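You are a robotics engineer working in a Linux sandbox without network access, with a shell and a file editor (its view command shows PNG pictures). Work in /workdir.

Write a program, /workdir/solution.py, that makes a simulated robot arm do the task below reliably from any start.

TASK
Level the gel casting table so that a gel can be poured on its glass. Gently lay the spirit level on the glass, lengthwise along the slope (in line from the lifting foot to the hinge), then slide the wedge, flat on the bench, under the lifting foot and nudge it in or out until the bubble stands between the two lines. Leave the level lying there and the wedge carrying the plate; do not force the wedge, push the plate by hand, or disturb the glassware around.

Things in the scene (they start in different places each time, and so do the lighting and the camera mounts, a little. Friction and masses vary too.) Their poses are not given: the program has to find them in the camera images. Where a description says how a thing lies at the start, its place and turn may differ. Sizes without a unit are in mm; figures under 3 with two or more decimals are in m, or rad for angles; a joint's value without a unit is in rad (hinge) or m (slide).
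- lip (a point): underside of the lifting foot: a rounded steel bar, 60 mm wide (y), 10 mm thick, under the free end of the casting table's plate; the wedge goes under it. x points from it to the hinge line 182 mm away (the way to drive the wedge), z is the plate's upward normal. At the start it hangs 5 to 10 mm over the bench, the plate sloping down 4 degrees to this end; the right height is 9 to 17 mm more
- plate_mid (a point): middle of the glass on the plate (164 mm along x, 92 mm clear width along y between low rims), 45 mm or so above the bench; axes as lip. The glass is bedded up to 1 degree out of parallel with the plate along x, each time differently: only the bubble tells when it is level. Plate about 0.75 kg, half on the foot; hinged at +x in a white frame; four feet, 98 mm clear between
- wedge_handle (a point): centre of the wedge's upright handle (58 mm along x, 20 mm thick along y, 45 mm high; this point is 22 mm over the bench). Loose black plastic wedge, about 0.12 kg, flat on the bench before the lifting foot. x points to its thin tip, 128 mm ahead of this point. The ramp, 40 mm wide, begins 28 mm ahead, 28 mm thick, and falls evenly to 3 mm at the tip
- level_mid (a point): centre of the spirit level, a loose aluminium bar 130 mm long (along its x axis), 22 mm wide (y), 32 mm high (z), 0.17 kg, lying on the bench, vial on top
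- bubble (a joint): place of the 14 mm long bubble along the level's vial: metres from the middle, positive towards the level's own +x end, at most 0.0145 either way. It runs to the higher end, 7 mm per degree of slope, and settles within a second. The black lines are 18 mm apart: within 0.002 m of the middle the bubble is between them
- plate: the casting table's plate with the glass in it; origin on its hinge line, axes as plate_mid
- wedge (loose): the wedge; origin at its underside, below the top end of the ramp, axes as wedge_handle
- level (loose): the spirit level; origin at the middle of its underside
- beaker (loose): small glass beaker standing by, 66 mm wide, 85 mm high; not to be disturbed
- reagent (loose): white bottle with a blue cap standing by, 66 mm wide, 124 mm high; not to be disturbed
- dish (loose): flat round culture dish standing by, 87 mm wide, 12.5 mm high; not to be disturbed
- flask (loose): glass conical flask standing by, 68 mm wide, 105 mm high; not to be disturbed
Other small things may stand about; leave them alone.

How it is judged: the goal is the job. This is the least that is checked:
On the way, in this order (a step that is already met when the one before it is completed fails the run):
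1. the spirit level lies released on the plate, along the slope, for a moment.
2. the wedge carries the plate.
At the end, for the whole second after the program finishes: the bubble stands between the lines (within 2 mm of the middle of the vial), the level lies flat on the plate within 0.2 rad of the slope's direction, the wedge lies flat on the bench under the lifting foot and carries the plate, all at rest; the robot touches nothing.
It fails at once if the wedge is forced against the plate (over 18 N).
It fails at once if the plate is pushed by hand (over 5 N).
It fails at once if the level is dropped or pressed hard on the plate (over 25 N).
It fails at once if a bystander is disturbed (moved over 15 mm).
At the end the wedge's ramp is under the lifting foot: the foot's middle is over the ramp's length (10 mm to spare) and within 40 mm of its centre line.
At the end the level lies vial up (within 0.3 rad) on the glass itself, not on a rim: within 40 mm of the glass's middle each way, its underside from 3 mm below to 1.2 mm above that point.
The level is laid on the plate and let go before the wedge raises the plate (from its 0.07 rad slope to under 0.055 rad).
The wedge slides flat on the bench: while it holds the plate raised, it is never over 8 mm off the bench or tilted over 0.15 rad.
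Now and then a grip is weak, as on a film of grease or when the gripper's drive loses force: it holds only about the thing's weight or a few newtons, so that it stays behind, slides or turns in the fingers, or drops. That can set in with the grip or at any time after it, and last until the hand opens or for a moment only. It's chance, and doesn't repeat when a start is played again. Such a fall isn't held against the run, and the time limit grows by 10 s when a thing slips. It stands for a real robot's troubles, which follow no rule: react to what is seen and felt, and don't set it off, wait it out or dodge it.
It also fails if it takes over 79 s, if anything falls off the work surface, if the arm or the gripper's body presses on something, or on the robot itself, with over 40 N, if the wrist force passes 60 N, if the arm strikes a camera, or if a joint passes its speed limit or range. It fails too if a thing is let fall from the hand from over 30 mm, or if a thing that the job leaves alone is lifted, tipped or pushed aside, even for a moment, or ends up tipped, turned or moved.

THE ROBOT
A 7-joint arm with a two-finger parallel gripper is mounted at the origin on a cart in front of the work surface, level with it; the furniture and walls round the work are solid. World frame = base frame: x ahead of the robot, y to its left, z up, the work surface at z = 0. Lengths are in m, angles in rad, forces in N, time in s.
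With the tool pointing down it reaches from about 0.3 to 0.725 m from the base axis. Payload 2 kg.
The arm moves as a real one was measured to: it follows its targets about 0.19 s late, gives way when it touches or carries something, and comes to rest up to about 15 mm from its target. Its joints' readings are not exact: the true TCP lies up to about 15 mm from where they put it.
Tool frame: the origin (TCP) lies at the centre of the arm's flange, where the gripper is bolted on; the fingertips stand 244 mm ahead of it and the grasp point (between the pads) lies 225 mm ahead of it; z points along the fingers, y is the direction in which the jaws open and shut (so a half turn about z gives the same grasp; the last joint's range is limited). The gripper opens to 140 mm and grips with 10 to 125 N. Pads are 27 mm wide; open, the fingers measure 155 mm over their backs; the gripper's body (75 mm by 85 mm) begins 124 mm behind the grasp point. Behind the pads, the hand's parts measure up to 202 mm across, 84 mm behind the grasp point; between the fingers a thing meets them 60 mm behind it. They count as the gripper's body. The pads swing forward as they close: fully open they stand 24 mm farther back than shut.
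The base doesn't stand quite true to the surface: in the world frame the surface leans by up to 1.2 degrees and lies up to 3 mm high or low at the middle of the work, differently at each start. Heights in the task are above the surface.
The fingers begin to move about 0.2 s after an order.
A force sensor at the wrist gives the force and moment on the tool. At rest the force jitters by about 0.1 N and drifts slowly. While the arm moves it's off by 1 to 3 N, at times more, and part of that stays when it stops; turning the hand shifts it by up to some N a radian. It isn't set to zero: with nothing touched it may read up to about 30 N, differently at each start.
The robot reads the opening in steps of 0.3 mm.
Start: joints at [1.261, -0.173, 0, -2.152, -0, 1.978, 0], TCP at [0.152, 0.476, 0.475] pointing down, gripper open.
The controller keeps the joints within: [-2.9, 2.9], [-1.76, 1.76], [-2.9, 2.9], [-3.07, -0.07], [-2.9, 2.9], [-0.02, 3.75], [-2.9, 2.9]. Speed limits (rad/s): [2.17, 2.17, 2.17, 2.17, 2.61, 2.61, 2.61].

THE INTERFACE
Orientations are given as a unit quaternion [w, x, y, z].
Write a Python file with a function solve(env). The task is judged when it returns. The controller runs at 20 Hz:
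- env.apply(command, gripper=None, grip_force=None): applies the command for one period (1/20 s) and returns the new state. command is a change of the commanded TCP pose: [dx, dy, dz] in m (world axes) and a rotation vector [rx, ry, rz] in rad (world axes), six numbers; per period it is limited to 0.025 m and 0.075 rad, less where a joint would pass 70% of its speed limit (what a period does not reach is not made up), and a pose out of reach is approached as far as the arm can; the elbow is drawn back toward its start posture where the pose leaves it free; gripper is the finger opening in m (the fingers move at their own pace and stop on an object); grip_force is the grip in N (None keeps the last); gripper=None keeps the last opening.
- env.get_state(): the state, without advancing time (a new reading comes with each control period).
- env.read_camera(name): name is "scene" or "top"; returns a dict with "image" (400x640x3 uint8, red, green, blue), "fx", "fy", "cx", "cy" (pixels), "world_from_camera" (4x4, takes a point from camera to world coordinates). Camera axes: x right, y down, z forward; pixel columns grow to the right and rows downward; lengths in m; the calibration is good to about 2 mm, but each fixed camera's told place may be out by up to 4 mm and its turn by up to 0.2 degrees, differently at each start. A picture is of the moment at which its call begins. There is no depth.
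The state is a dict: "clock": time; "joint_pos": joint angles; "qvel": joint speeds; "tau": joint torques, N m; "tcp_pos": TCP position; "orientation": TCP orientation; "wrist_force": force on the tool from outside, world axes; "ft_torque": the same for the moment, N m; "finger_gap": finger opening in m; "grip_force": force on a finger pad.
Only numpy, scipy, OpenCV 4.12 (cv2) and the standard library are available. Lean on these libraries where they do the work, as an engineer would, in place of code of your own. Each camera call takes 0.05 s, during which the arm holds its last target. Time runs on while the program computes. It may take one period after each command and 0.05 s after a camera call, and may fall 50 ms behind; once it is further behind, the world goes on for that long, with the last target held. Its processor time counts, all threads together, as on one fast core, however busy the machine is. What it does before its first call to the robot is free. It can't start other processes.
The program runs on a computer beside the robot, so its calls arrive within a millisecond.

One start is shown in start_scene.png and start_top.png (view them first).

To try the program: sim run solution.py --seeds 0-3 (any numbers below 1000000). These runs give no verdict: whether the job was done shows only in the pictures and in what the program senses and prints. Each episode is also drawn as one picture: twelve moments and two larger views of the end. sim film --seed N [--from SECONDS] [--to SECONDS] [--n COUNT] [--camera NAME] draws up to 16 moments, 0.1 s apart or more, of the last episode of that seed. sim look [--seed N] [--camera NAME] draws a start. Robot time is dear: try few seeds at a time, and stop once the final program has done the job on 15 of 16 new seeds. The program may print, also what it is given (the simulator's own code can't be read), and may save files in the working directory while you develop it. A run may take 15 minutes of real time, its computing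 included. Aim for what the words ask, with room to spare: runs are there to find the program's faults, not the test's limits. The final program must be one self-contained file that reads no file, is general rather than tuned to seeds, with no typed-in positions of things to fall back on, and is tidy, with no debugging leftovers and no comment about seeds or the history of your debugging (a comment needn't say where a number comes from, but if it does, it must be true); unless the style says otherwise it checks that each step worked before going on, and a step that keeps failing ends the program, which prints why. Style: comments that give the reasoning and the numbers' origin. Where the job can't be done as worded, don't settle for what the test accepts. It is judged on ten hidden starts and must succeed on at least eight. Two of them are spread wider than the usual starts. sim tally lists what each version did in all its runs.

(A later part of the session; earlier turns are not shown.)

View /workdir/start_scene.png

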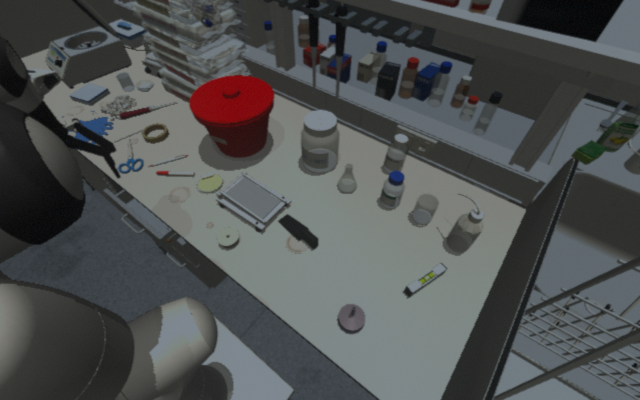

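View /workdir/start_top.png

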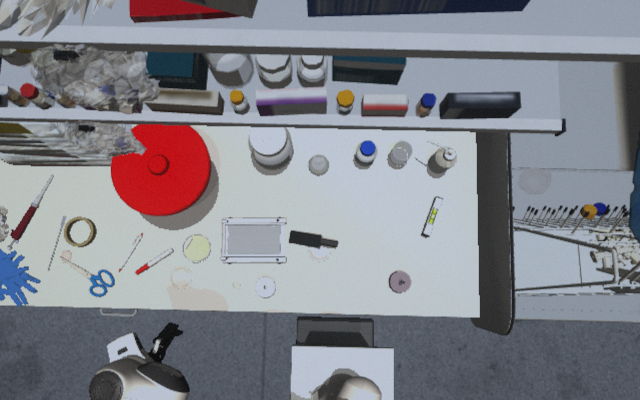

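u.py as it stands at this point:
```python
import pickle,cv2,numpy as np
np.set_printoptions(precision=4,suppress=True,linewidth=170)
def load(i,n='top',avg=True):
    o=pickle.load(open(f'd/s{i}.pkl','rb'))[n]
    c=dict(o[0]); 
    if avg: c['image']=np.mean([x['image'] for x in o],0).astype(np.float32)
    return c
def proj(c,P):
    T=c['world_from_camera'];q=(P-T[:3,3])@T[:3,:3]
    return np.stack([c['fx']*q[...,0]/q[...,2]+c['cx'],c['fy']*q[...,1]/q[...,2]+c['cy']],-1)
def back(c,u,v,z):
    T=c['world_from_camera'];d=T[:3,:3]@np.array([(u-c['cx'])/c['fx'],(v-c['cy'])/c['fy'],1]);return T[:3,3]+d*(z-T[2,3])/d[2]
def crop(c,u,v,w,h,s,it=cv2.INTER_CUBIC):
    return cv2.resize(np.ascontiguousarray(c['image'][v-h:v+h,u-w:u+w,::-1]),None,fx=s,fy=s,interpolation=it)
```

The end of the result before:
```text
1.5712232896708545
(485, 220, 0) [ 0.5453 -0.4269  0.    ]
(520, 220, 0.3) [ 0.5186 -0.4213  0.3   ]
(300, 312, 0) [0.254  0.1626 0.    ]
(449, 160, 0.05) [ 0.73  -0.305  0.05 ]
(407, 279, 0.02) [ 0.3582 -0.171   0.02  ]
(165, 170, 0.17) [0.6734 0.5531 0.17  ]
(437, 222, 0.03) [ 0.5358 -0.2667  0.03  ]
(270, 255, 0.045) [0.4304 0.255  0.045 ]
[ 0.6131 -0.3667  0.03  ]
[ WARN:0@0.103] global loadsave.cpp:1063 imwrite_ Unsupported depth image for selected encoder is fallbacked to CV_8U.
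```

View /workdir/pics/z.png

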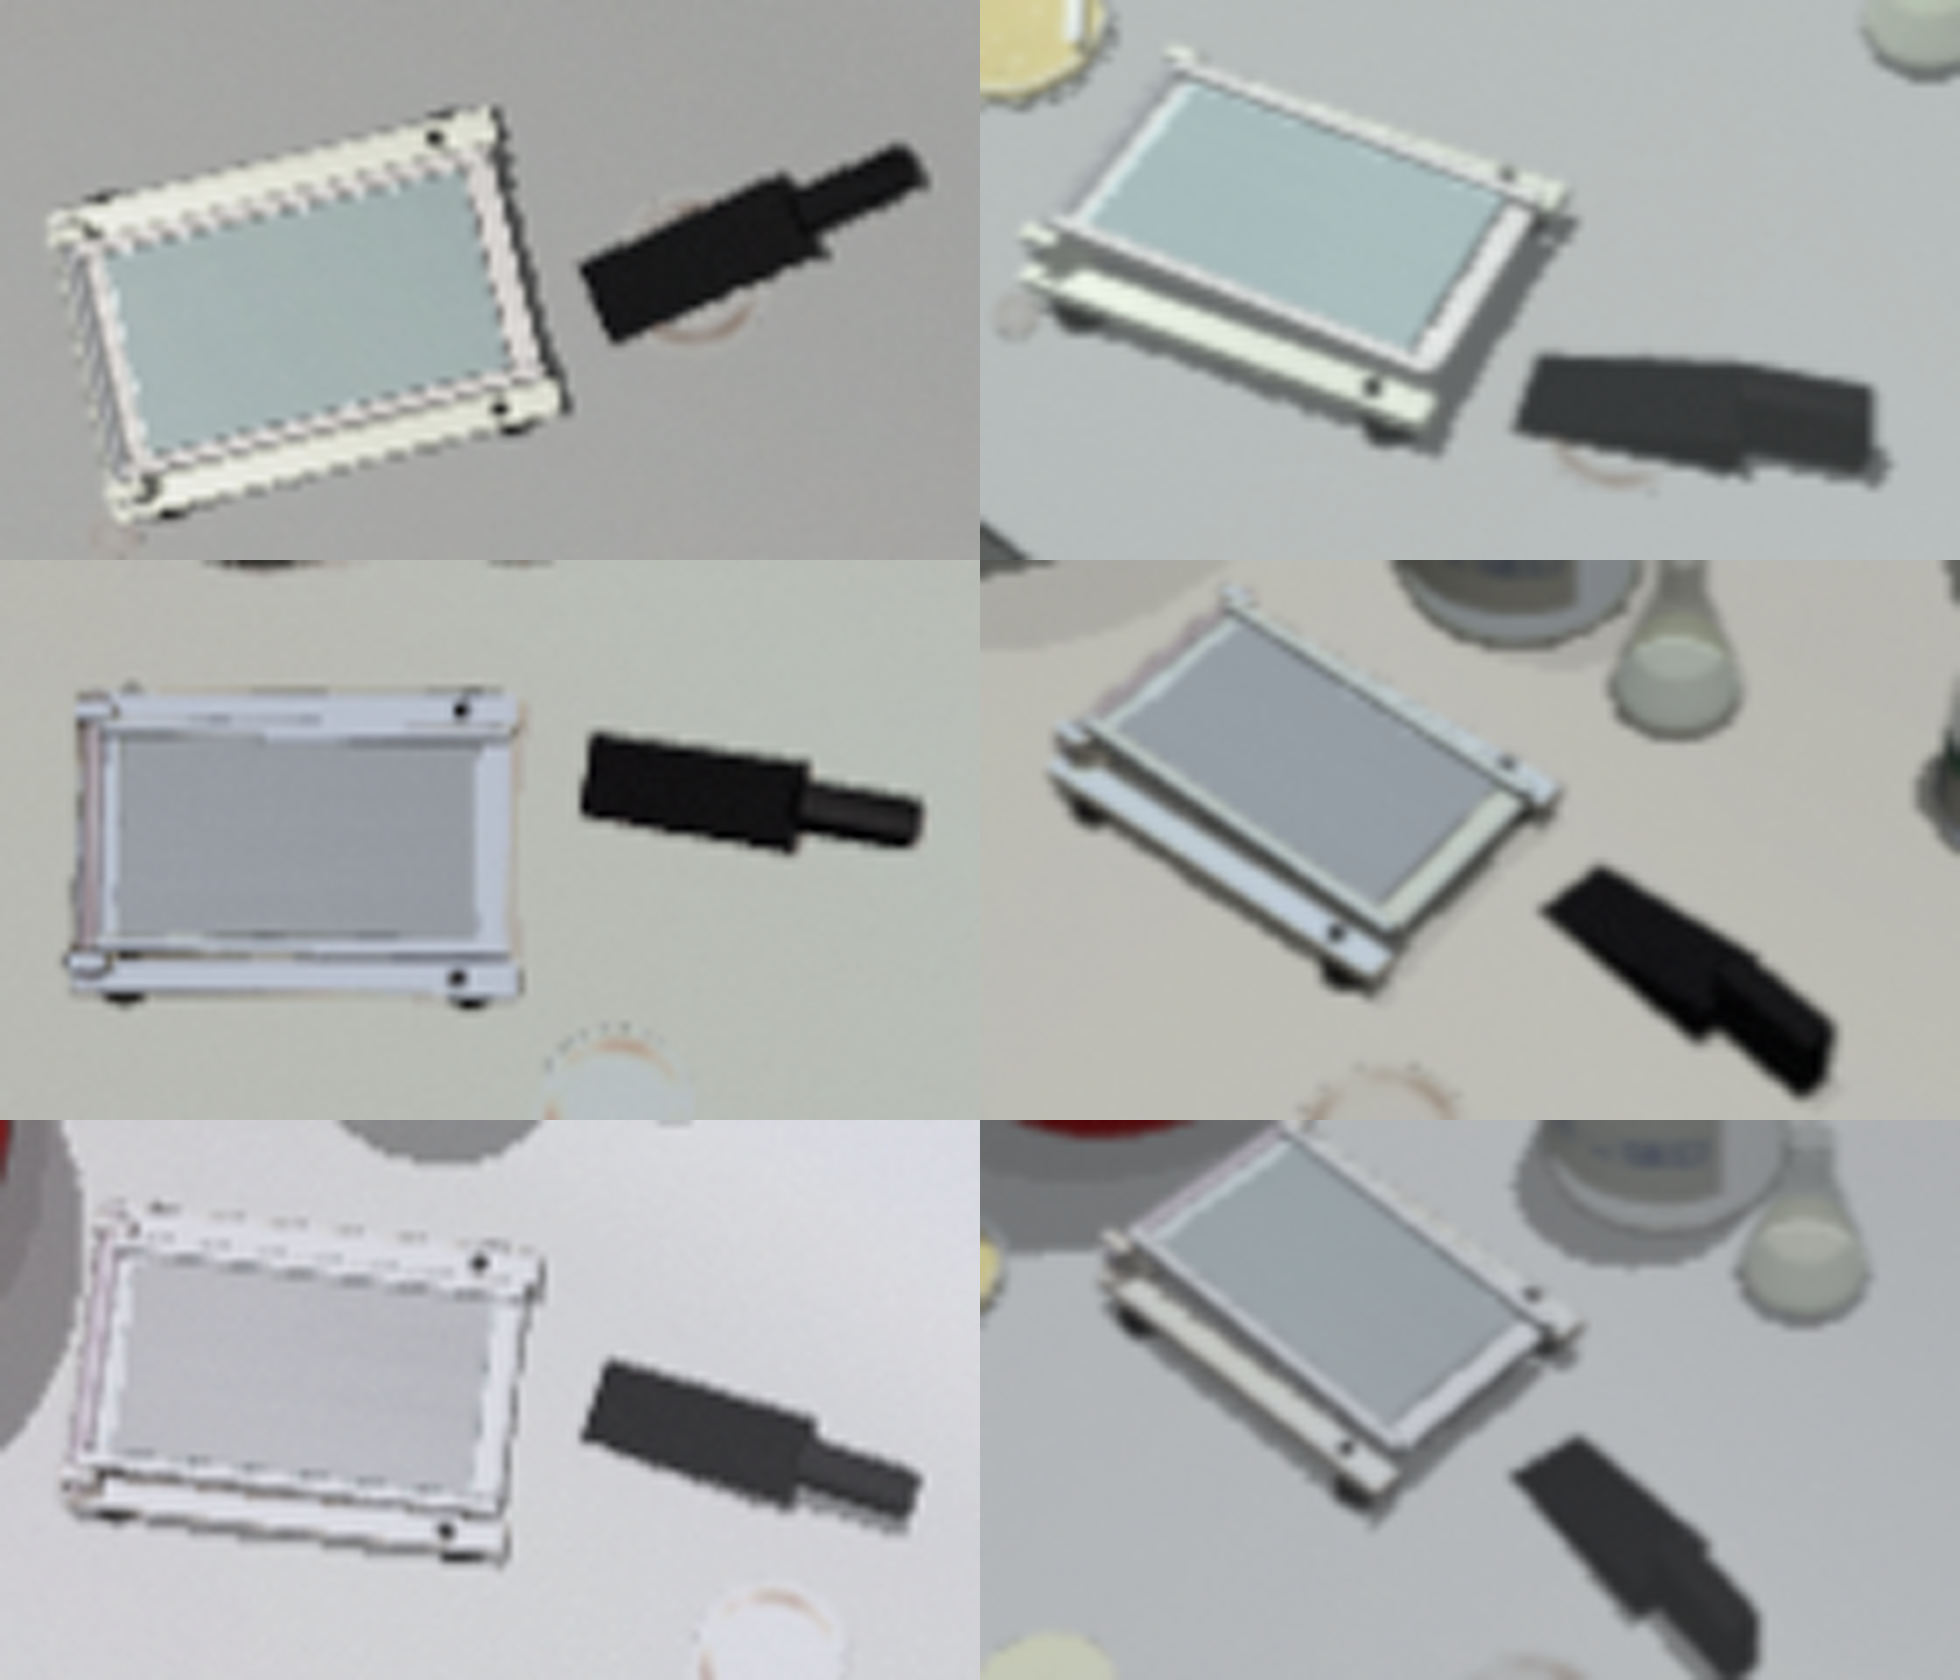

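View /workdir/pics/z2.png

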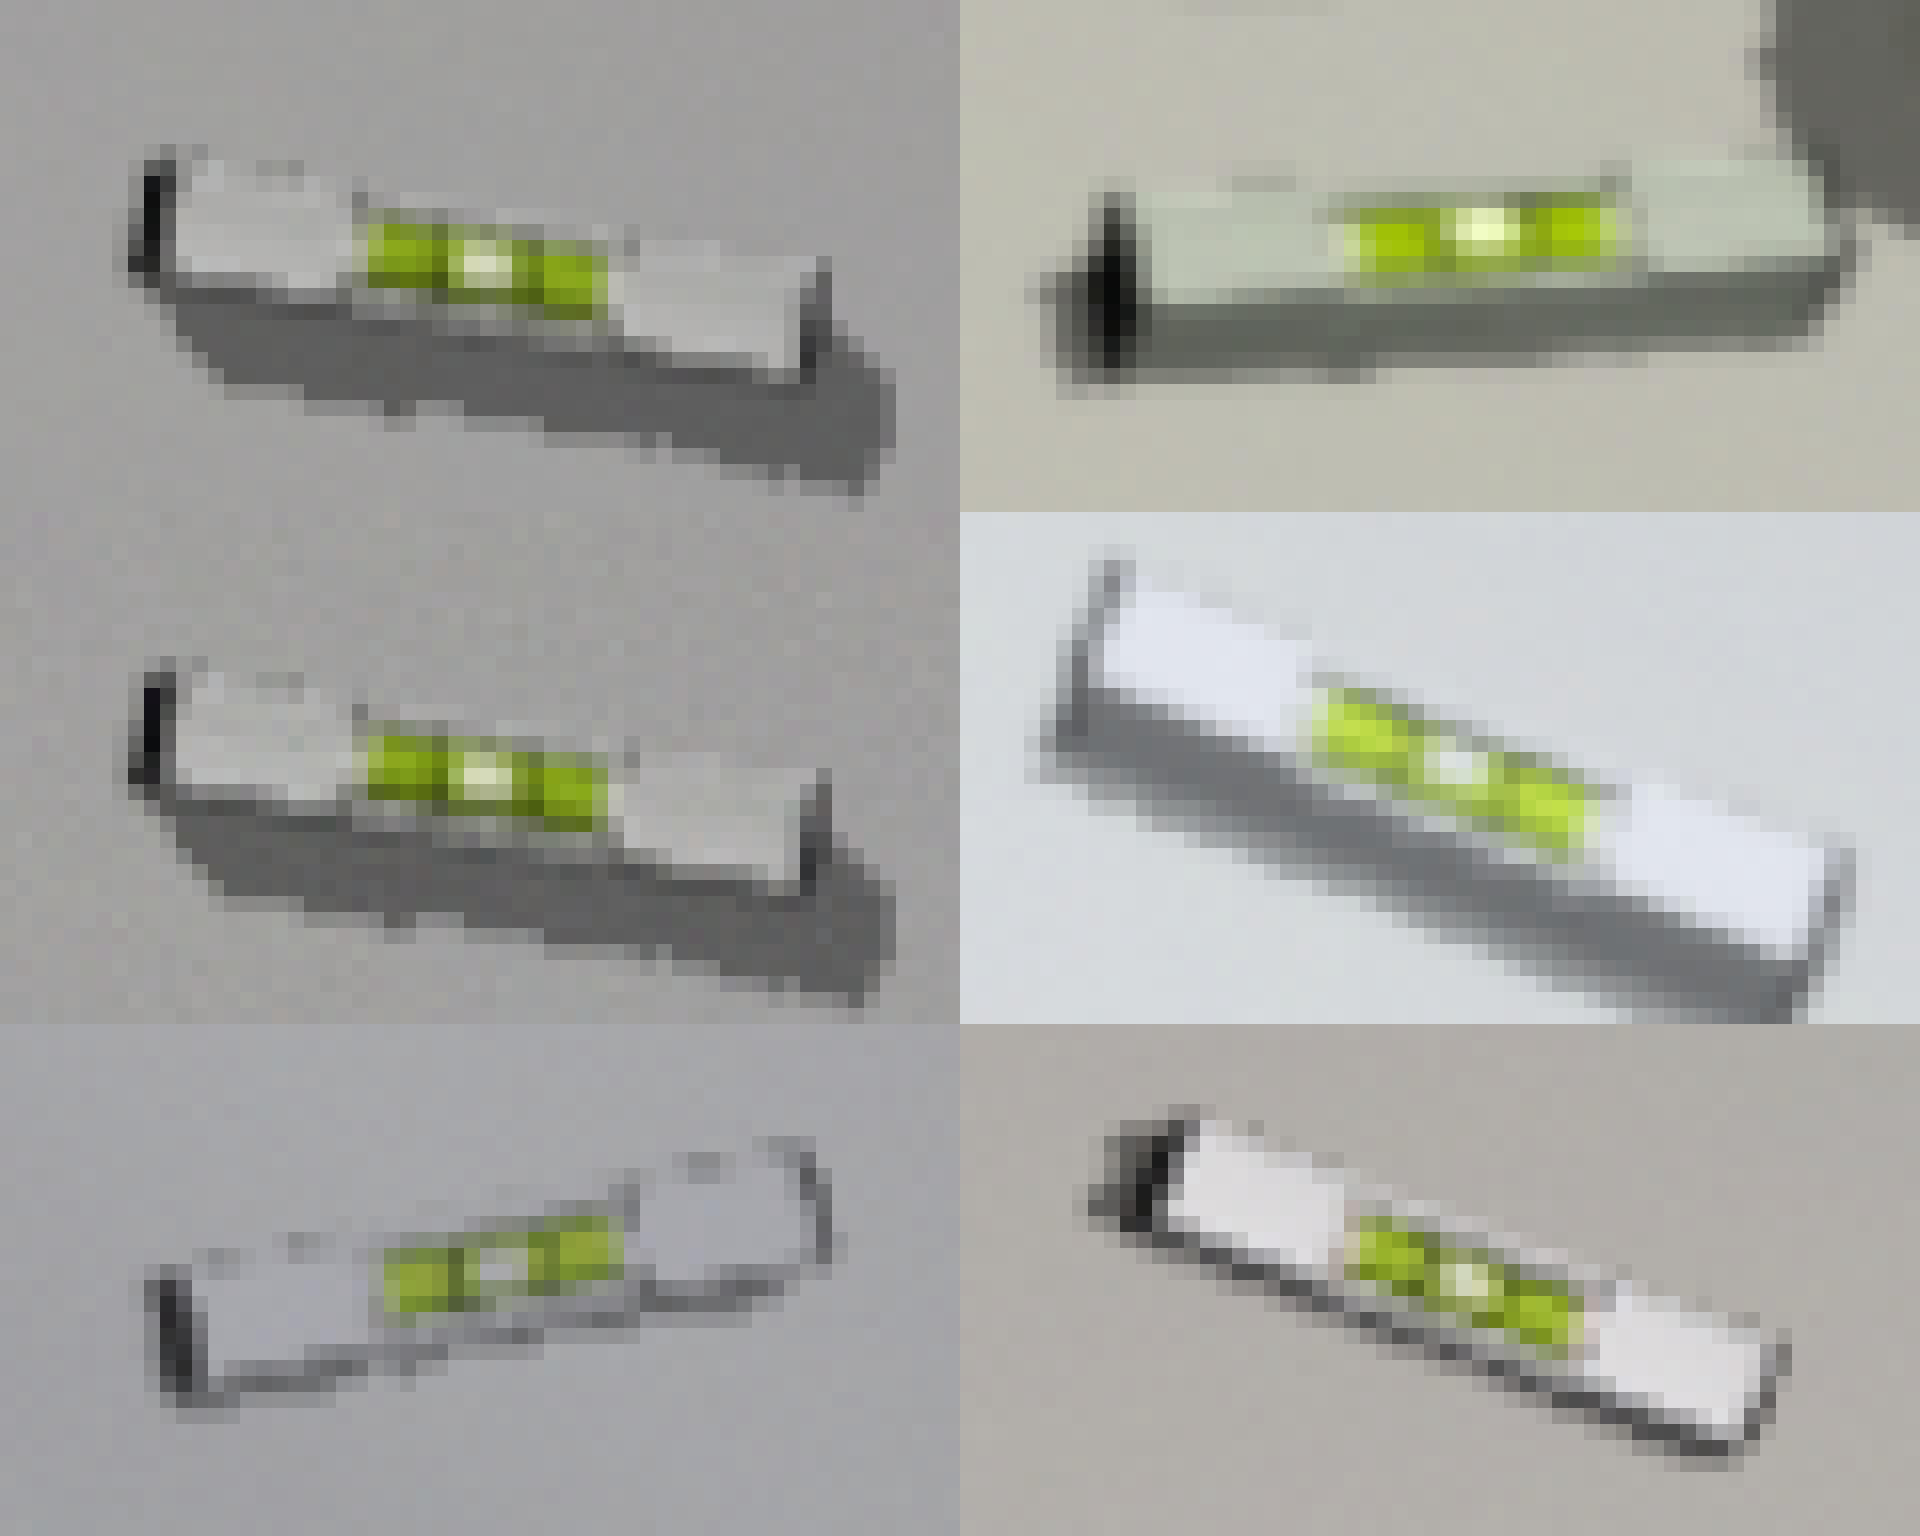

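```bash
cd /workdir; python3 - <<'E'
from u import *
c=load(5);print(c['image'][192:202,318:350,1].round().astype(int))
c=load(8);print(c['image'][212:220,313:347,1].round().astype(int))
c=load(0,'scene');print(c['image'][225:234,280:312,1].round().astype(int))
c=load(11)
for k in range(3):print(c['image'][243:254,392:416,k].round().astype(int))
E
```

```text
[[182 155 125 133 148 165 170 188 189 187 188 189 187 188 189 189 189 190 189 190 190 189 190 190 190 190 190 189 190 189 190 189]
 [172  94  27  43  70  91  99 123 130 130 134 149 165 171 189 189 188 189 189 188 189 189 189 190 189 190 191 190 190 189 189 190]
 [167  52  15  17  18  16  17  22  35  35  44  68  90  99 122 123 128 133 149 165 172 189 188 189 189 188 190 190 190 189 190 190]
 [165  33  15  15  16  16  18  18  14  16  20  17  17  18  16  23  36  44  68  92 100 124 124 130 134 150 166 168 172 190 188 190]
 [165  27  18  18  17  16  15  16  16  15  16  18  16  18  18  18  18  18  19  20  18  18  24  36  43  70  90  91 100 125 131 131]
 [163  22  14  16  16  17  16  18  17  14  16  15  18  16  16  17  17  17  16  18  16  18  16  19  19  20  18  17  18  23  38  38]
 [142  15  16  16  15  17  16  16  17  19  18  18  17  18  17  17  16  15  14  19  17  18  19  20  18  18  20  18  19  18  19  24]
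 [ 92  16  17  16  17  17  17  19  16  16  15  18  15  17  16  17  17  18  18  16  17  17  17  17  19  17  17  19  19  16  17  14]
 [ 55  16  18  17  16  15  16  17  16  20  18  18  17  15  18  16  18  16  16  17  17  18  18  16  17  18  18  18  17  14  14  13]
 [ 36  17  18  16  18  18  16  14  19  17  16  18  15  17  17  18  16  20  18  18  17  17  19  18  19  18  19  18  19  17   7  19]]
[[189 190 191 190 190 189 190 190 190 190 190 190 190 189 189 190 190 190 191 190 190 190 190 190 190 189 190 190 190 192 190 190 190 191]
 [191 190 190 188 191 190 190 190 190 188 189 189 190 189 190 189 190 189 184 168 168 163 147 147 149 144 132 133 130 124 127 152 192 191]
 [191 190 191 190 190 185 167 168 163 146 145 140 138 131 132 129 123 124 116  94  95  88  70  66  67  62  42  44  39  26  34 109 190 190]
 [127 126 125 123 125 118  96  94  89  67  66  57  51  39  37  37  22  24  25  24  24  23  23  24  23  22  25  24  24  24  30  80 141 143]
 [ 29  28  23  21  22  24  22  23  25  23  24  24  25  24  23  25  25  23  23  22  23  24  22  25  25  27  24  26  24  24  23  39  59  57]
 [ 22  22  23  23  21  23  23  23  23  22  24  22  24  24  24  24  25  24  24  23  23  24  25  27  26  24  26  23  24  21  16  23  32  33]
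 [ 22  22  23  22  23  24  23  24  24  23  24  25  23  24  23  25  26  23  23  23  23  27  26  26  26  25  24  24  23  19  13  23  36  35]
 [ 22  22  23  24  24  26  24  22  22  23  25  21  24  25  23  24  22  24  23  23  23  24  23  24  25  26  24  25  25  20  13  24  38  38]]
[[126 126 126 126 125 126 126 126 126 126 126 126 126 126 126 126 126 126 126 126 125 126 125 126 126 126 126 126 126 125 126 126]
 [126 126 126 126 126 126 126 126 126 126 126 126 126 126 125 126 127 127 126 126 125 126 126 126 125 126 126 126 126 126 126 126]
 [121 120 120 122 124 124 125 124 125 125 125 125 125 124 123 123 125 125 125 125 125 125 125 126 126 125 126 125 125 126 126 126]
 [ 95  92  93 102 110 112 112 112 112 112 113 112 111 112 108 108 113 115 115 116 116 117 119 120 119 119 120 120 122 125 126 126]
 [ 52  48  48  51  54  53  54  54  54  58  62  61  61  61  60  60  67  74  75  76  77  83  91  93  92  92  92  94 102 111 113 114]
 [ 42  39  38  38  38  38  40  38  39  39  40  41  40  40  40  41  42  43  43  44  44  46  48  48  48  48  48  48  50  54  59  69]
 [ 40  38  39  39  39  39  39  39  39  39  39  39  40  39  39  39  40  39  38  39  39  38  39  39  39  39  40  39  39  40  41  44]
 [ 39  38  39  38  39  39  39  39  39  39  40  40  39  38  40  39  38  39  39  39  40  40  40  40  38  40  38  39  38  42  41  40]
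 [ 39  40  39  40  39  39  40  38  38  39  39  39  39  39  39  39  39  39  39  39  39  38  39  40  38  39  39  38  40  41  41  41]]
[[174 166 163 152 163 160 160 160 160 160 161 161 160 159 160 160 159 161 159 160 160 159 160 161]
 [178 173 162 124 153 158 171 168 166 165 163 162 160 160 161 160 160 160 159 161 160 160 160 160]
 [170 172 168 136 139 124 136 143 133 151 156 160 172 168 168 165 162 162 160 159 160 159 159 160]
 [171 173 176 153 151 120 121 122 102 133 139 127 142 137 136 157 155 161 171 162 149 160 158 157]
 [176 178 184 173 155 139 138 128 110 146 180 174 152 116 104 136 134 129 141 154 135 171 168 169]
 [178 176 170 163 131 123 125 119  98 159 212 213 192 128 111 135 131 123 132 163 156 174 173 174]
 [183 173 135 124  90  90  94  89  71 128 167 174 167 118  99 135 138 137 153 186 174 172 171 171]
 [127 123 106 132 128 142 127 106  81  93  93 100 101  86  78 113 118 125 149 186 177 175 174 173]
 [ 79  80  87 114 116 126 121 109 114 127 130 142 127 110  99  92  93  92 121 160 184 179 180 177]
 [ 93  94  91  89  84  84  93  94 104 114 110 127 122 112 122 126 131 140 124 135 184 179 180 179]
 [ 95  93  96  94  93  95  96  92  90  90  82  86  93  94 103 114 115 124 113 103 128 140 159 180]]
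[[174 166 162 151 162 159 159 159 159 160 161 161 159 160 160 160 159 160 159 159 160 159 159 158]
 [178 172 160 124 152 156 170 168 166 164 162 162 159 160 160 160 158 160 159 160 159 159 159 160]
 [171 173 169 135 144 131 140 144 133 149 154 159 172 168 167 165 162 162 160 159 159 159 159 159]
 [171 174 176 156 165 145 142 140 116 148 150 135 149 138 137 156 155 160 171 162 149 160 158 156]
 [176 179 185 176 176 168 167 156 134 170 191 182 167 136 118 153 147 137 147 154 135 170 167 168]
 [178 176 170 167 152 151 153 145 119 179 216 217 201 152 135 163 160 149 150 163 155 174 174 174]
 [183 173 135 126 106 108 114 108  87 148 176 180 174 136 122 164 167 167 173 186 174 171 171 171]
 [128 123 106 133 131 145 130 112  87 106 108 112 116 105  96 138 145 150 164 185 177 174 174 173]
 [ 78  79  86 114 116 126 121 110 114 130 133 144 132 116 106 106 109 107 131 161 183 178 179 177]
 [ 94  93  92  89  85  84  92  93 104 113 110 126 122 112 123 129 133 142 125 134 184 179 179 179]
 [ 94  94  95  94  94  94  95  92  90  89  82  86  92  93 103 114 116 124 114 103 130 139 158 179]]
[[174 164 162 151 161 158 159 159 159 159 160 160 159 158 159 159 158 159 159 158 160 158 160 159]
 [177 170 158 122 151 156 169 167 164 164 163 161 160 160 160 159 158 159 158 160 158 158 159 160]
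 [169 171 168 126 120 103 123 134 129 148 154 159 171 167 167 164 162 161 159 159 159 158 158 159]
 [169 172 173 133  95  30  44  61  58  90 106 102 120 127 133 155 154 159 170 161 148 159 157 156]
 [175 177 183 151  76  28  27  24  23  64 136 139  97  55  61  94  94 103 128 151 133 168 166 168]
 [177 175 166 142  51  25  24  24  20  90 180 187 156  50  24  24  26  30  79 155 151 173 173 172]
 [181 171 131 110  37  27  17  18  17  62 131 143 131  50  26  27  29  26  91 176 170 170 169 170]
 [127 123 103 128 120 135 115  89  60  50  47  61  53  24  19  23  25  31  96 176 174 173 172 170]
 [ 77  79  86 113 116 126 119 104 108 120 121 133 115  93  77  48  36  33  86 154 183 176 178 175]
 [ 93  93  91  89  84  84  92  92 103 113 110 125 120 108 115 118 120 131 113 131 183 177 177 178]
 [ 94  94  95  93  92  94  94  92  89  90  82  86  93  92 102 114 114 122 112 101 127 137 157 178]]
```

```bash
cd /workdir; cat > vis.py <<'E'
import cv2
import numpy as np
from scipy import ndimage, optimize, special
from scipy.spatial.transform import Rotation

cv2.setNumThreads(1)

def heading(yaw):
    return np.array([np.cos(yaw), np.sin(yaw)])

def wrap(angle, period=2 * np.pi):
    return (angle + period / 2) % period - period / 2

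def place(pose, points):
    pose = np.asarray(pose)
    x, y, yaw = (pose[..., i, None] for i in range(3))
    px, py, pz = np.asarray(points, pose.dtype).T
    c, s = np.cos(yaw), np.sin(yaw)
    return np.stack(np.broadcast_arrays(x + c * px - s * py, y + s * px + c * py, pz), -1)

def relative(pose, frame):
    d = pose[:2] - frame[:2]
    return np.array([d @ heading(frame[2]), d @ heading(frame[2] + np.pi / 2), wrap(pose[2] - frame[2])])

class View:
    def __init__(self, shots):
        self.rgb = np.mean([s["image"] for s in shots], 0, dtype=np.float32)
        self.grey = cv2.cvtColor(self.rgb, cv2.COLOR_RGB2GRAY)
        s = shots[0]
        self.focal = np.array([s["fx"], s["fy"]])
        self.centre = np.array([s["cx"], s["cy"]])
        T = np.asarray(s["world_from_camera"])
        self.axes, self.eye = T[:3, :3], T[:3, 3]

    def project(self, points):
        q = (points - self.eye) @ self.axes
        return q[..., :2] / q[..., 2:] * self.focal + self.centre

    def at_height(self, pixels, z):
        n = (np.asarray(pixels) - self.centre) / self.focal
        ray = np.concatenate([n, np.ones_like(n[..., :1])], -1) @ self.axes.T
        return self.eye + ray * (z - self.eye[2]) / ray[..., 2:]

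    def sample(self, image, points):
        uv = self.project(points)
        return ndimage.map_coordinates(image, [uv[..., 1], uv[..., 0]], order=1, mode="nearest")

def grid(*axes):
    return np.stack(np.meshgrid(*axes, indexing="ij"), -1)

def outline(corners, spacing, reach):
    """Pairs of points just inside and outside a counter-clockwise polygon."""
    corners = np.asarray(corners, float)
    inner, outer = [], []
    for a, b in zip(corners, np.roll(corners, -1, 0)):
        length = np.linalg.norm(b - a)
        count = int(round(length / spacing))
        normal = np.cross(b - a, [0, 0, 1]) / max(length, 1e-9)
        for t in (np.arange(count) + 0.5) / max(count, 1):
            inner.append(a + t * (b - a) - reach * normal)
            outer.append(a + t * (b - a) + reach * normal)
    return np.array(inner), np.array(outer)

def polish(score, pose):
    simplex = pose + np.vstack([np.zeros(3), np.diag([0.003, 0.003, 0.03])])
    fit = optimize.minimize(lambda p: -score(p), pose, method="Nelder-Mead",
                            options=dict(initial_simplex=simplex, xatol=3e-4, fatol=1e-3, maxfev=150))
    return fit.x, -fit.fun

BENCH = (0.28, 0.80), (-0.41, 0.50)
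CELL = 0.002
def bench_map(view, image, z):
    points = grid(np.arange(*BENCH[0], CELL), np.arange(*BENCH[1], CELL), [z])[:, :, 0]
    return points, cv2.remap(image, view.project(points).astype(np.float32), None, cv2.INTER_LINEAR)

def blobs(mask, points):
    labels, count = ndimage.label(mask)
    for i, box in enumerate(ndimage.find_objects(labels)):
        xy = points[box][labels[box] == i + 1][:, :2]
        if len(xy) >= 15:
            var, axes = np.linalg.eigh(np.cov(xy.T))
            width, length = np.sqrt(12 * np.abs(var))
            yield np.array([*xy.mean(0), np.arctan2(axes[1, 1], axes[0, 1])]), length, width

RAMP = np.array([(x, y, z) for x, top in ((0.028, 0.028), (0.128, 0.003)) for y in (-0.02, 0.02) for z in (0, top)])
HANDLE = grid([-0.029, 0.029], [-0.01, 0.01], [0, 0.045]).reshape(-1, 3)

def fit_wedge(view, pose):
    for _ in range(2):
        hulls = []
        for part in (RAMP, HANDLE):
            flat = view.at_height(view.project(place(pose, part)), 0.015)
            local = [relative(np.array([x, y, 0]), pose)[:2] for x, y, _ in flat]
            hulls.append(cv2.convexHull(np.float32(local))[:, 0])
        pairs = [outline(np.c_[h, np.full(len(h), 0.015)], 0.004, 0.003) for h in hulls]
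        inner, outer = (np.vstack(p) for p in zip(*pairs))
        free = [all(cv2.pointPolygonTest(h, (x, y), False) < 0 for h in hulls) for x, y, _ in outer]
        inner, outer = inner[free], outer[free]
        around = grid(np.linspace(-0.05, 0.13, 10), [-0.04, 0.04], [0]).reshape(-1, 3)
        bench = np.percentile(view.sample(view.grey, place(pose, around)), 70)
        black = np.median(view.sample(view.grey, place(pose, inner)))
        def score(p):
            shade = [np.clip((view.sample(view.grey, place(p, q)) - black) / max(0.7 * bench - black, 10), 0, 1) for q in (inner, outer)]
            return np.mean(shade[1] - shade[0], -1)
        pose, quality = polish(score, pose)
    return pose, quality

def find_wedge(view):
    points, grey = bench_map(view, view.rgb.max(2), 0.02)
    dark = cv2.morphologyEx(np.uint8(grey < 0.42 * np.median(grey)), cv2.MORPH_OPEN, np.ones((4, 4)))
    fits = []
    for blob, length, width in blobs(dark, points):
        if 0.10 < length < 0.24 and 0.02 < width < 0.08:
            for yaw in (blob[2], blob[2] + np.pi):
                fits.append(fit_wedge(view, np.array([*(blob[:2] - 0.058 * heading(yaw)), wrap(yaw)])))
    return max(fits, key=lambda f: f[1], default=(None, 0))

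GLASS = [(x, y, 0.045 + 0.07 * x) for x, y in ((0.082, -0.046), (0.082, 0.046), (-0.082, 0.046), (-0.082, -0.046))]

def glass_score(view, spacing, reach):
    inner, outer = outline(GLASS, spacing, reach)
    red = np.log(view.rgb[..., 0] + 5)
    def score(p):
        a, b = view.sample(red, place(p, inner)), view.sample(red, place(p, outer))
        return np.mean(np.tanh((b - a) / 0.2) - 0.5*np.tanh(np.abs(a - np.median(a,-1,keepdims=True)) / 0.2), -1)
    return score

def find_plate(top, scene, wedge):
    spots = place(wedge, grid(np.arange(0.20, 0.34, 0.005), np.arange(-0.10, 0.101, 0.005), [0]).reshape(-1, 3))
    poses = np.vstack([spots + [0, 0, wedge[2] + turn] for turn in np.arange(-0.48, 0.49, 0.06)])
    out=[]
    for view in (top, scene):
        coarse = glass_score(view, 0.02, 0.005)(poses)
        fine = glass_score(view, 0.005, 0.003)
        out.append(max((polish(fine, poses[i]) for i in np.argsort(-coarse)[:4]), key=lambda f: f[1]))
    return out

def liquid(view):
    r, g, b = cv2.split(view.rgb)
    return (g - b) / (g + 10) * (g > 0.97 * r) * (g < 1.6 * r)

def find_vial(view, z):
    points, tint = bench_map(view, liquid(view), z)
    mask = cv2.morphologyEx(np.uint8(tint > 0.35), cv2.MORPH_DILATE, cv2.getStructuringElement(cv2.MORPH_ELLIPSE, (13, 13)))
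    labels, count = ndimage.label(mask)
    out=[]
    for i in range(1, count + 1):
        m = (labels == i) & (tint > 0.35)
        xy = points[m][:, :2]
        if len(xy) < 15: continue
        var, axes = np.linalg.eigh(np.cov(xy.T, aweights=tint[m] - 0.35))
        uv = xy @ axes
        mid = axes @ [uv[:, 0].mean(), (uv[:, 1].min() + uv[:, 1].max()) / 2]
        out.append((np.array([*mid, np.arctan2(axes[1, 1], axes[0, 1])]), np.ptp(uv, axis=0), len(xy)))
    return out
E
cat > t1.py <<'E'
from vis import *
import pickle,time
np.set_printoptions(precision=4,suppress=True,linewidth=170)
def rect(v,p,xr,yr,zf,s=0.0005):
    g=grid(np.arange(*xr,s),np.arange(*yr,s),[0.])[:,:,0]; g[...,2]=zf(g[...,0])
    w=place(p,g.reshape(-1,3)).reshape(g.shape)
    return cv2.remap(v.rgb,v.project(w).astype(np.float32),None,cv2.INTER_CUBIC)[:,:,::-1].transpose(1,0,2).copy()
if __name__=='__main__':
  A=[];L=[]
  for i in range(12):
    o=pickle.load(open(f'd/s{i}.pkl','rb'));top=View(o['top'][:2]);sc=View(o['scene'][:2])
    t=time.time();w,q=find_wedge(top);t1=time.time();ws,qs=fit_wedge(sc,w);P=find_plate(top,sc,w);t2=time.time()
    v=find_vial(top,.028);vs=find_vial(sc,.028)
    print(i,'w',w,round(q,2),ws-w,round(qs,2),'P',P[0][0],round(P[0][1],2),P[1][0]-P[0][0],round(P[1][1],2),relative(w,P[0][0]),round(t1-t,2),round(t2-t1,2));print('   ',v,vs)
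    ims=[]
    for vv,(p,_) in zip((top,sc),P):
        im=rect(vv,p,(-.12,.12),(-.08,.08),lambda x:.045+.07*x,.00075);cv2.rectangle(im,(51,45),(269,168),(0,0,255),1);ims.append(im)
    A.append(np.hstack(ims))
    f=lambda v:min(v,key=lambda a:abs(a[1][1]-.046)+abs(a[1][0]-.012))[0]
    L.append(np.hstack([rect(top,f(v),(-.08,.08),(-.025,.025),lambda x:.028),rect(sc,f(vs),(-.08,.08),(-.025,.025),lambda x:.028)]))
  cv2.imwrite('pics/z.png',np.vstack([np.hstack(X[i*3:i*3+3]) for X in (A,L) for i in range(4)]).clip(0,255).astype(np.uint8))
E
python3 t1.py
```

View /workdir/pics/z.png

```text
0 w [0.4892 0.0065 1.9834] 0.91 [-0.0047  0.0025 -0.0158] 0.86 P [0.4343 0.2491 1.816 ] 0.67 [-0.001  -0.0008 -0.0106] 0.65 [-0.2487  0.0056  0.1674] 0.06 0.23
    [(array([ 0.5337, -0.2649, -3.0633]), array([0.0128, 0.0443]), 128)] [(array([ 0.529 , -0.2664, -3.0695]), array([0.0106, 0.0426]), 91)]
1 w [0.4969 0.0211 1.7104] 0.9 [ 0.0044 -0.0041 -0.007 ] 0.84 P [0.4545 0.2765 1.62  ] 0.3 [ 0.0168 -0.0307  0.0054] 0.45 [-0.2572 -0.0298  0.0904] 0.05 0.22
    [(array([ 0.621 , -0.2224,  2.3021]), array([0.0141, 0.0467]), 138)] [(array([ 0.6247, -0.2293,  2.297 ]), array([0.0149, 0.0453]), 137)]
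2 w [0.5615 0.0697 1.8277] 0.82 [-0.0071  0.0039 -0.0142] 0.82 P [0.4971 0.3163 1.7665] 0.54 [-0.0049 -0.0029  0.0008] 0.55 [-0.2544 -0.0153  0.0612] 0.05 0.22
    [(array([ 0.5448, -0.2411, -2.9303]), array([0.0134, 0.0444]), 127)] [(array([ 0.5379, -0.2397, -2.934 ]), array([0.0122, 0.0447]), 104)]
3 w [ 0.5304 -0.064   1.7232] 0.88 [-0.0012  0.0026  0.0083] 0.73 P [0.5017 0.1947 1.745 ] 0.65 [-0.0005 -0.0032 -0.0129] 0.61 [-0.2598  0.0166 -0.0218] 0.09 0.21
    [(array([ 0.4021, -0.1887,  1.2728]), array([0.0128, 0.0454]), 112)] [(array([ 0.3997, -0.1859,  1.256 ]), array([0.0133, 0.0443]), 120)]
4 w [ 0.619  -0.1254  1.8256] 0.89 [0.0052 0.0012 0.0032] 0.89 P [0.5928 0.1188 1.7244] 0.48 [ 0.0033 -0.0033  0.0051] 0.47 [-0.2454  0.0115  0.1011] 0.05 0.21
    [(array([ 0.6059, -0.2171,  2.5322]), array([0.0132, 0.0444]), 116)] [(array([ 0.6123, -0.218 ,  2.5346]), array([0.0118, 0.0438]), 101)]
5 w [ 0.5792 -0.0342  1.3741] 0.87 [ 0.0016  0.001  -0.001 ] 0.84 P [0.5727 0.2215 1.5401] 0.53 [ 0.0016 -0.0066 -0.0024] 0.57 [-0.2554 -0.0144 -0.166 ] 0.05 0.22
    [(array([ 0.5779, -0.2189,  1.002 ]), array([0.0129, 0.0439]), 117)] [(array([ 0.5798, -0.219 ,  0.9964]), array([0.0128, 0.0439]), 110)]
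6 w [0.5339 0.0393 1.2784] 0.87 [ 0.0024  0.0058 -0.0081] 0.84 P [0.5757 0.292  1.4782] 0.46 [ 0.0027  0.0003 -0.0023] 0.56 [-0.2555  0.0183 -0.1998] 0.05 0.22
    [(array([ 0.4734, -0.2001,  1.7946]), array([0.0114, 0.0447]), 94)] [(array([ 0.4749, -0.1952,  1.7868]), array([0.0117, 0.0436]), 97)]
7 w [0.4356 0.0442 1.4124] 0.88 [-0.0056  0.0007 -0.0195] 0.85 P [0.4621 0.2961 1.4365] 0.71 [-0.005  -0.0082 -0.    ] 0.71 [-0.2532 -0.0074 -0.024 ] 0.08 0.22
    [(array([ 0.4468, -0.1886, -2.6684]), array([0.0126, 0.0439]), 122)] [(array([ 0.4409, -0.1899, -2.6833]), array([0.0118, 0.043 ]), 94)]
8 w [ 0.5343 -0.0217  1.596 ] 0.89 [ 0.0051  0.0016 -0.0032] 0.8 P [0.4921 0.2294 1.7111] 0.56 [ 0.0046 -0.0044 -0.0008] 0.54 [-0.2545 -0.0066 -0.1151] 0.05 0.23
    [(array([ 0.5761, -0.1738,  1.0592]), array([0.0129, 0.0456]), 124)] [(array([ 0.5825, -0.1713,  1.05  ]), array([0.0127, 0.0449]), 107)]
9 w [ 0.6424 -0.065   1.8358] 0.82 [-0.0069  0.0026 -0.0067] 0.81 P [0.5901 0.1779 1.7059] 0.57 [-0.0063 -0.0019  0.0076] 0.44 [-0.2477 -0.0191  0.1298] 0.05 0.22
    [(array([ 0.6124, -0.3648,  2.8293]), array([0.0133, 0.0455]), 128)] [(array([ 0.6085, -0.3645,  2.8226]), array([0.0121, 0.0443]), 109)]
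10 w [ 0.5251 -0.1006  1.4949] 0.88 [ 0.0023  0.0019 -0.0033] 0.83 P [0.5584 0.1329 1.3914] 0.5 [ 0.0023 -0.0041 -0.0048] 0.49 [-0.2357 -0.0089  0.1035] 0.05 0.23
    [(array([ 0.5917, -0.29  ,  1.1664]), array([0.0129, 0.0449]), 115)] [(array([ 0.593 , -0.29  ,  1.1594]), array([0.012 , 0.0439]), 105)]
11 w [0.4635 0.0263 1.2448] 0.82 [-0.0014 -0.0003 -0.019 ] 0.78 P [0.5181 0.2358 1.347 ] 0.28 [-0.006  -0.0221 -0.0026] 0.31 [-0.2163  0.0067 -0.1022] 0.05 0.24
    [(array([ 0.4568, -0.1681,  1.4255]), array([0.0135, 0.0453]), 126)] [(array([ 0.4575, -0.1675,  1.4288]), array([0.013 , 0.0444]), 117)]
```

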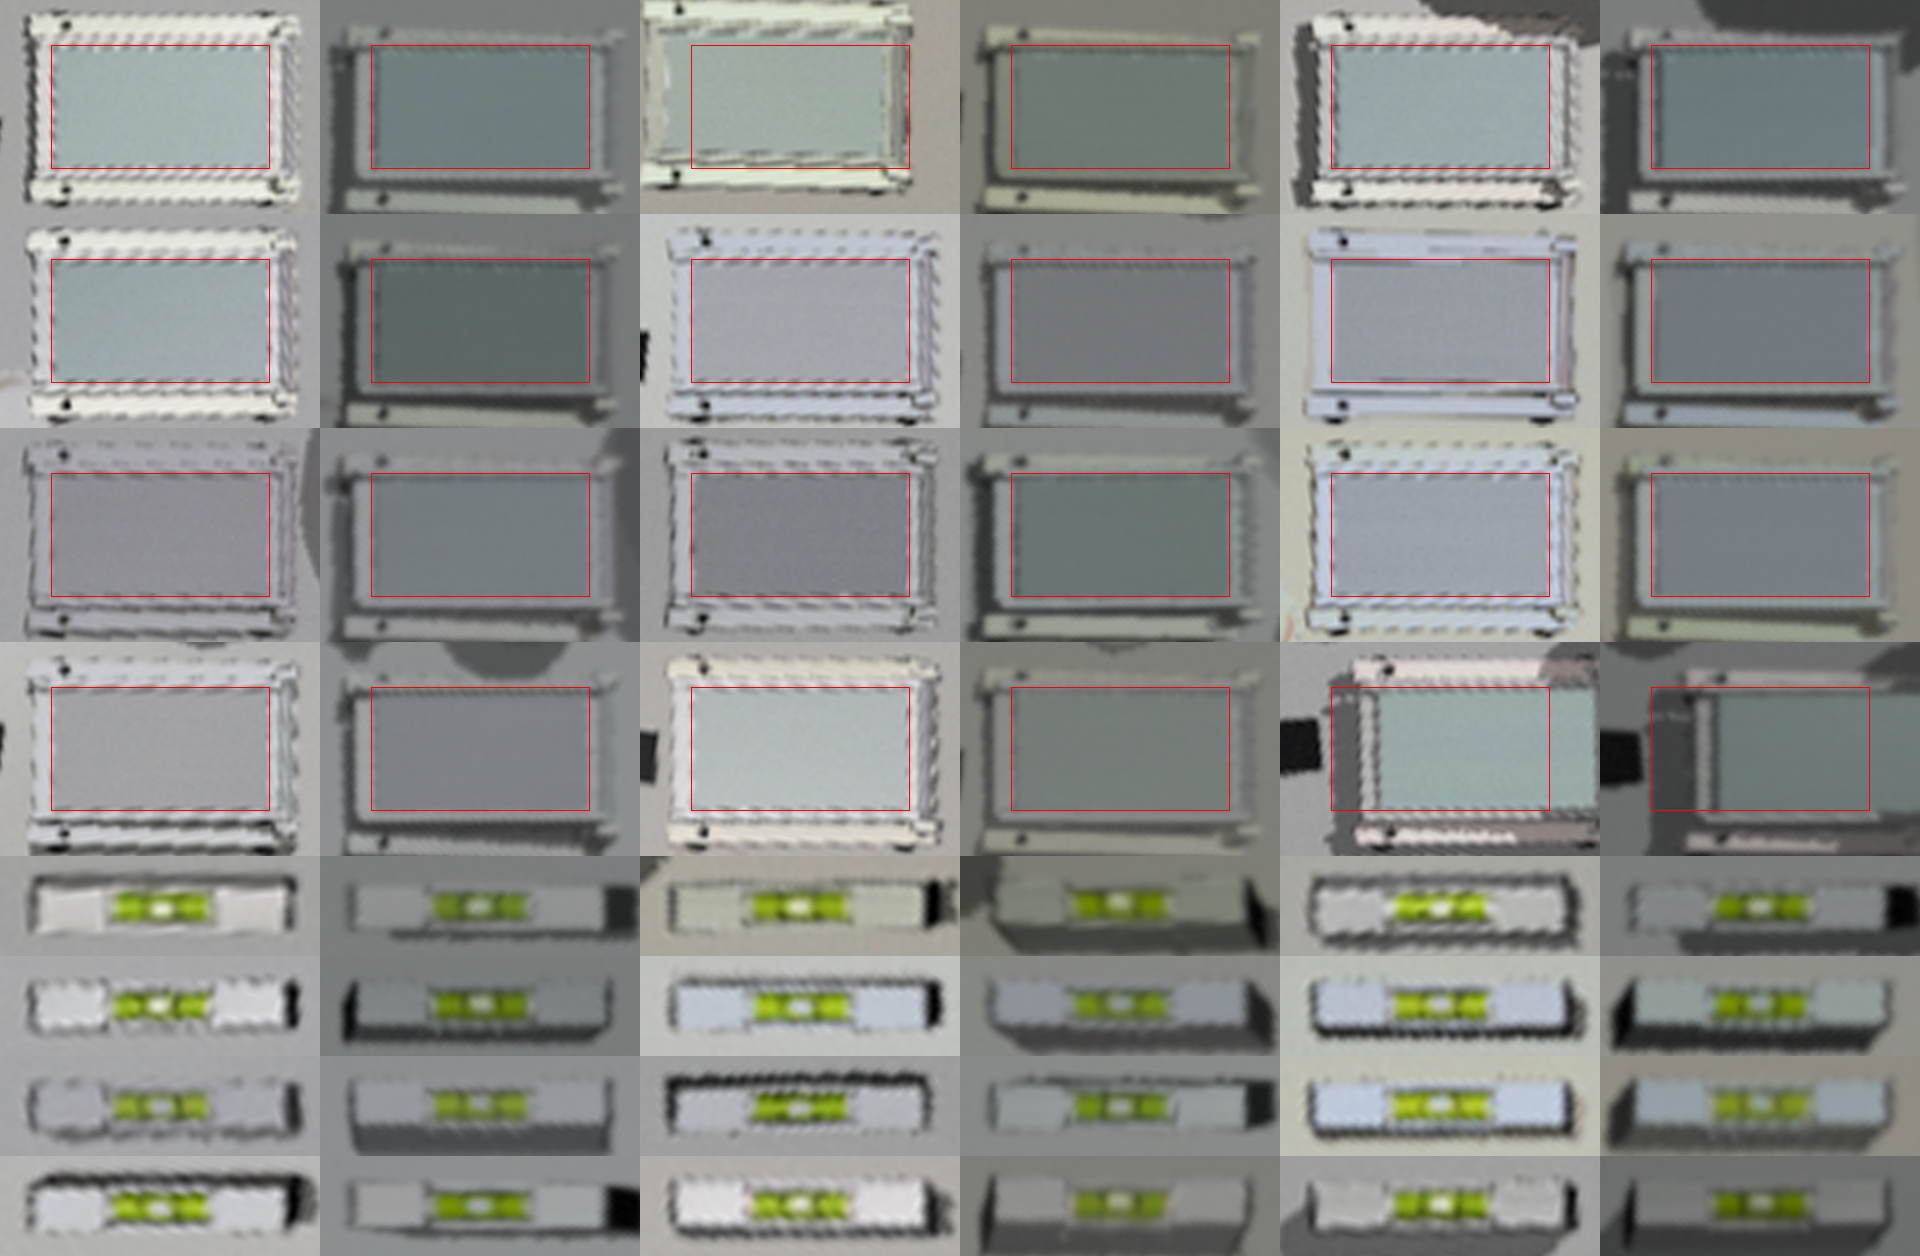

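```bash
cd /workdir; python3 - <<'E'
s=open('vis.py').read()
a=s.index('def glass_score');b=s.index('def find_plate')
s=s[:a]+'''SCREWS = [(-0.071, -0.062, 0.02), (-0.071, 0.062, 0.02)]
def glass_score(view, spacing, reach):
    inner, outer = outline(GLASS, spacing, reach)
    inside = grid(np.linspace(-0.062, 0.062, 7), [-0.026, 0, 0.026], [0.045]).reshape(-1, 3)
    red = np.log(view.rgb[..., 0] + 5)
    uneven = cv2.morphologyEx(cv2.blur(red, (2, 2)), cv2.MORPH_GRADIENT, np.ones((5, 5)))
    spots = cv2.morphologyEx(red, cv2.MORPH_BLACKHAT, np.ones((5, 5)))
    spots = cv2.dilate(spots, np.ones((3, 3)))
    def score(p):
        step = view.sample(red, place(p, outer)) - view.sample(red, place(p, inner))
        return (np.tanh(step / 0.15).mean(-1)
                - np.tanh(view.sample(uneven, place(p, inside)) / 0.3).mean(-1)
                + 0.4 * np.tanh(view.sample(spots, place(p, SCREWS)) / 0.7).mean(-1))
    return score

'''+s[b:]
open('vis.py','w').write(s)
E
python3 t1.py | grep ' w ' | cut -d'P' -f2
cat vis.py > e1.py; cat >> e1.py <<'E'
import pickle
def down(yaw): return Rotation.from_euler('z',yaw)*Rotation.from_euler('x',np.pi)
def solve(env):
    np.set_printoptions(precision=4,suppress=True,linewidth=170)
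    log=[];pics=[]
    def snap(n): pics.append((n,env.get_state(),[env.read_camera('top')],[env.read_camera('scene')]))
    snap('start');top=View(pics[0][2]);sc=View(pics[0][3])
    w,_=find_wedge(top);P=find_plate(top,sc,w)[0][0];L=find_vial(top,.028)[0][0]
    s=env.get_state();C=[s['tcp_pos'].copy(),Rotation.from_quat(s['orientation'],scalar_first=True)]
    def step(p,R,g=None):
        s=env.apply(np.r_[p-C[0],(R*C[1].inv()).as_rotvec()],gripper=g,grip_force=30);C[:]=p,R
        log.append((p,R.as_quat(),s))
    def go(p,yaw,T,hold=1.,g=None):
        p=np.array(p)+[0,0,.244];p0,R0=C;rv=(down(yaw)*R0.inv()).as_rotvec();n=int(T*20)
        for i in range(1,n+1):
            u=i/n;u=u*u*(3-2*u);step(p0+u*(p-p0),Rotation.from_rotvec(u*rv)*R0,g)
        for i in range(int(hold*20)):step(*C)
    ly=wrap(L[2]-.3,np.pi)+.3
    go([.45,.1,.22],.6,1.5,0,.07)
    go([L[0],L[1],.2],ly,1.5);snap('hi')
    go([L[0],L[1],.06],ly,1.);snap('lo')
    go([L[0],L[1],.06],ly,.1,1.2,0.);snap('closed')
    go([L[0],L[1],.06],ly,.1,1.2,0.07)
    go([L[0],L[1],.014],ly,1.5);snap('around')
    go([L[0],L[1],.014],ly,.1,1.2,0.);snap('grip')
    go([L[0],L[1],.1],ly,1.);snap('lift')
    go([P[0],P[1],.1],P[2],2.5);snap('over')
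    go([P[0],P[1],.057],P[2],3);snap('on')
    go([P[0],P[1],.057],P[2],.1,1,.05)
    go([P[0],P[1],.13],P[2],1,0)
    go([w[0],w[1],.12],w[2],1,0,.07)
    go([w[0],w[1],.07],w[2],1);snap('wedge')
    for k in [1,2,3,4,5,6,5,4,3,2,1,0]: go([w[0],w[1]+.002*k,.07],w[2],.2,.6)
    go([w[0],w[1],.02],w[2],1);snap('wedge')
    pickle.dump((log,pics,w,P,L),open('d/e1_%d.pkl'%(P[0]*1e3),'wb'))
E
sim run e1.py --seeds 3; ls d pics
```

```text
 [0.4342 0.2494 1.8131] 1.19 [-0.0011  0.0007 -0.006 ] 1.05 [-0.249   0.0049  0.1703] 0.05 0.33
 [0.4661 0.2576 1.6377] 0.84 [ 0.0047 -0.0112 -0.01  ] 0.8 [-0.238  -0.015   0.0727] 0.06 0.34
 [0.497  0.3166 1.7654] 1.13 [-0.0057 -0.0006 -0.0079] 0.98 [-0.2547 -0.0155  0.0623] 0.06 0.34
 [0.5014 0.1947 1.7424] 1.22 [-0.0008 -0.0027 -0.0002] 0.98 [-0.2599  0.0157 -0.0192] 0.09 0.34
 [0.5926 0.1188 1.7242] 1.04 [ 0.0031 -0.0029  0.0113] 0.82 [-0.2453  0.0112  0.1014] 0.05 0.34
 [0.5725 0.2213 1.5379] 1.11 [ 0.0013 -0.0051 -0.0009] 0.94 [-0.2552 -0.0151 -0.1638] 0.05 0.35
 [0.5756 0.292  1.4787] 1.0 [ 0.0022  0.0011 -0.0111] 0.89 [-0.2554  0.0183 -0.2003] 0.06 0.33
 [0.462  0.2963 1.4371] 1.24 [-0.0046 -0.0063  0.003 ] 1.05 [-0.2534 -0.0074 -0.0246] 0.09 0.32
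 [0.492  0.2295 1.7122] 1.1 [ 0.0041 -0.0041 -0.0036] 0.88 [-0.2546 -0.0065 -0.1162] 0.05 0.31
 [0.5899 0.178  1.7047] 1.13 [-0.0065 -0.0022  0.0054] 0.87 [-0.2478 -0.0196  0.1311] 0.05 0.3
 [0.5583 0.1329 1.3904] 1.06 [ 0.0025 -0.0031  0.0027] 0.84 [-0.2357 -0.0093  0.1045] 0.05 0.31
 [0.5254 0.2642 1.3148] 0.74 [-0.0038 -0.0081 -0.0128] 0.48 [-0.2458 -0.0004 -0.07  ] 0.05 0.31
seed 3: ran (41.4 s, 0.4 s of it while the program computed)
  peaks (forces smoothed over 0.04 s; joint_speed as a share of its limit): {'wrist_N': 5.98, 'joint_speed': 0.46}
seed 3 drawn, picture: /workdir/pics/film_13_3.png
1 run
d:
e1_501.pkl
s0.pkl
s1.pkl
s10.pkl
s11.pkl
s2.pkl
s3.pkl
s4.pkl
s5.pkl
s6.pkl
s7.pkl
s8.pkl
s9.pkl

pics:
all_scene.png
all_top.png
film_13_3.png
look_1.png
z.png
z2.png
```

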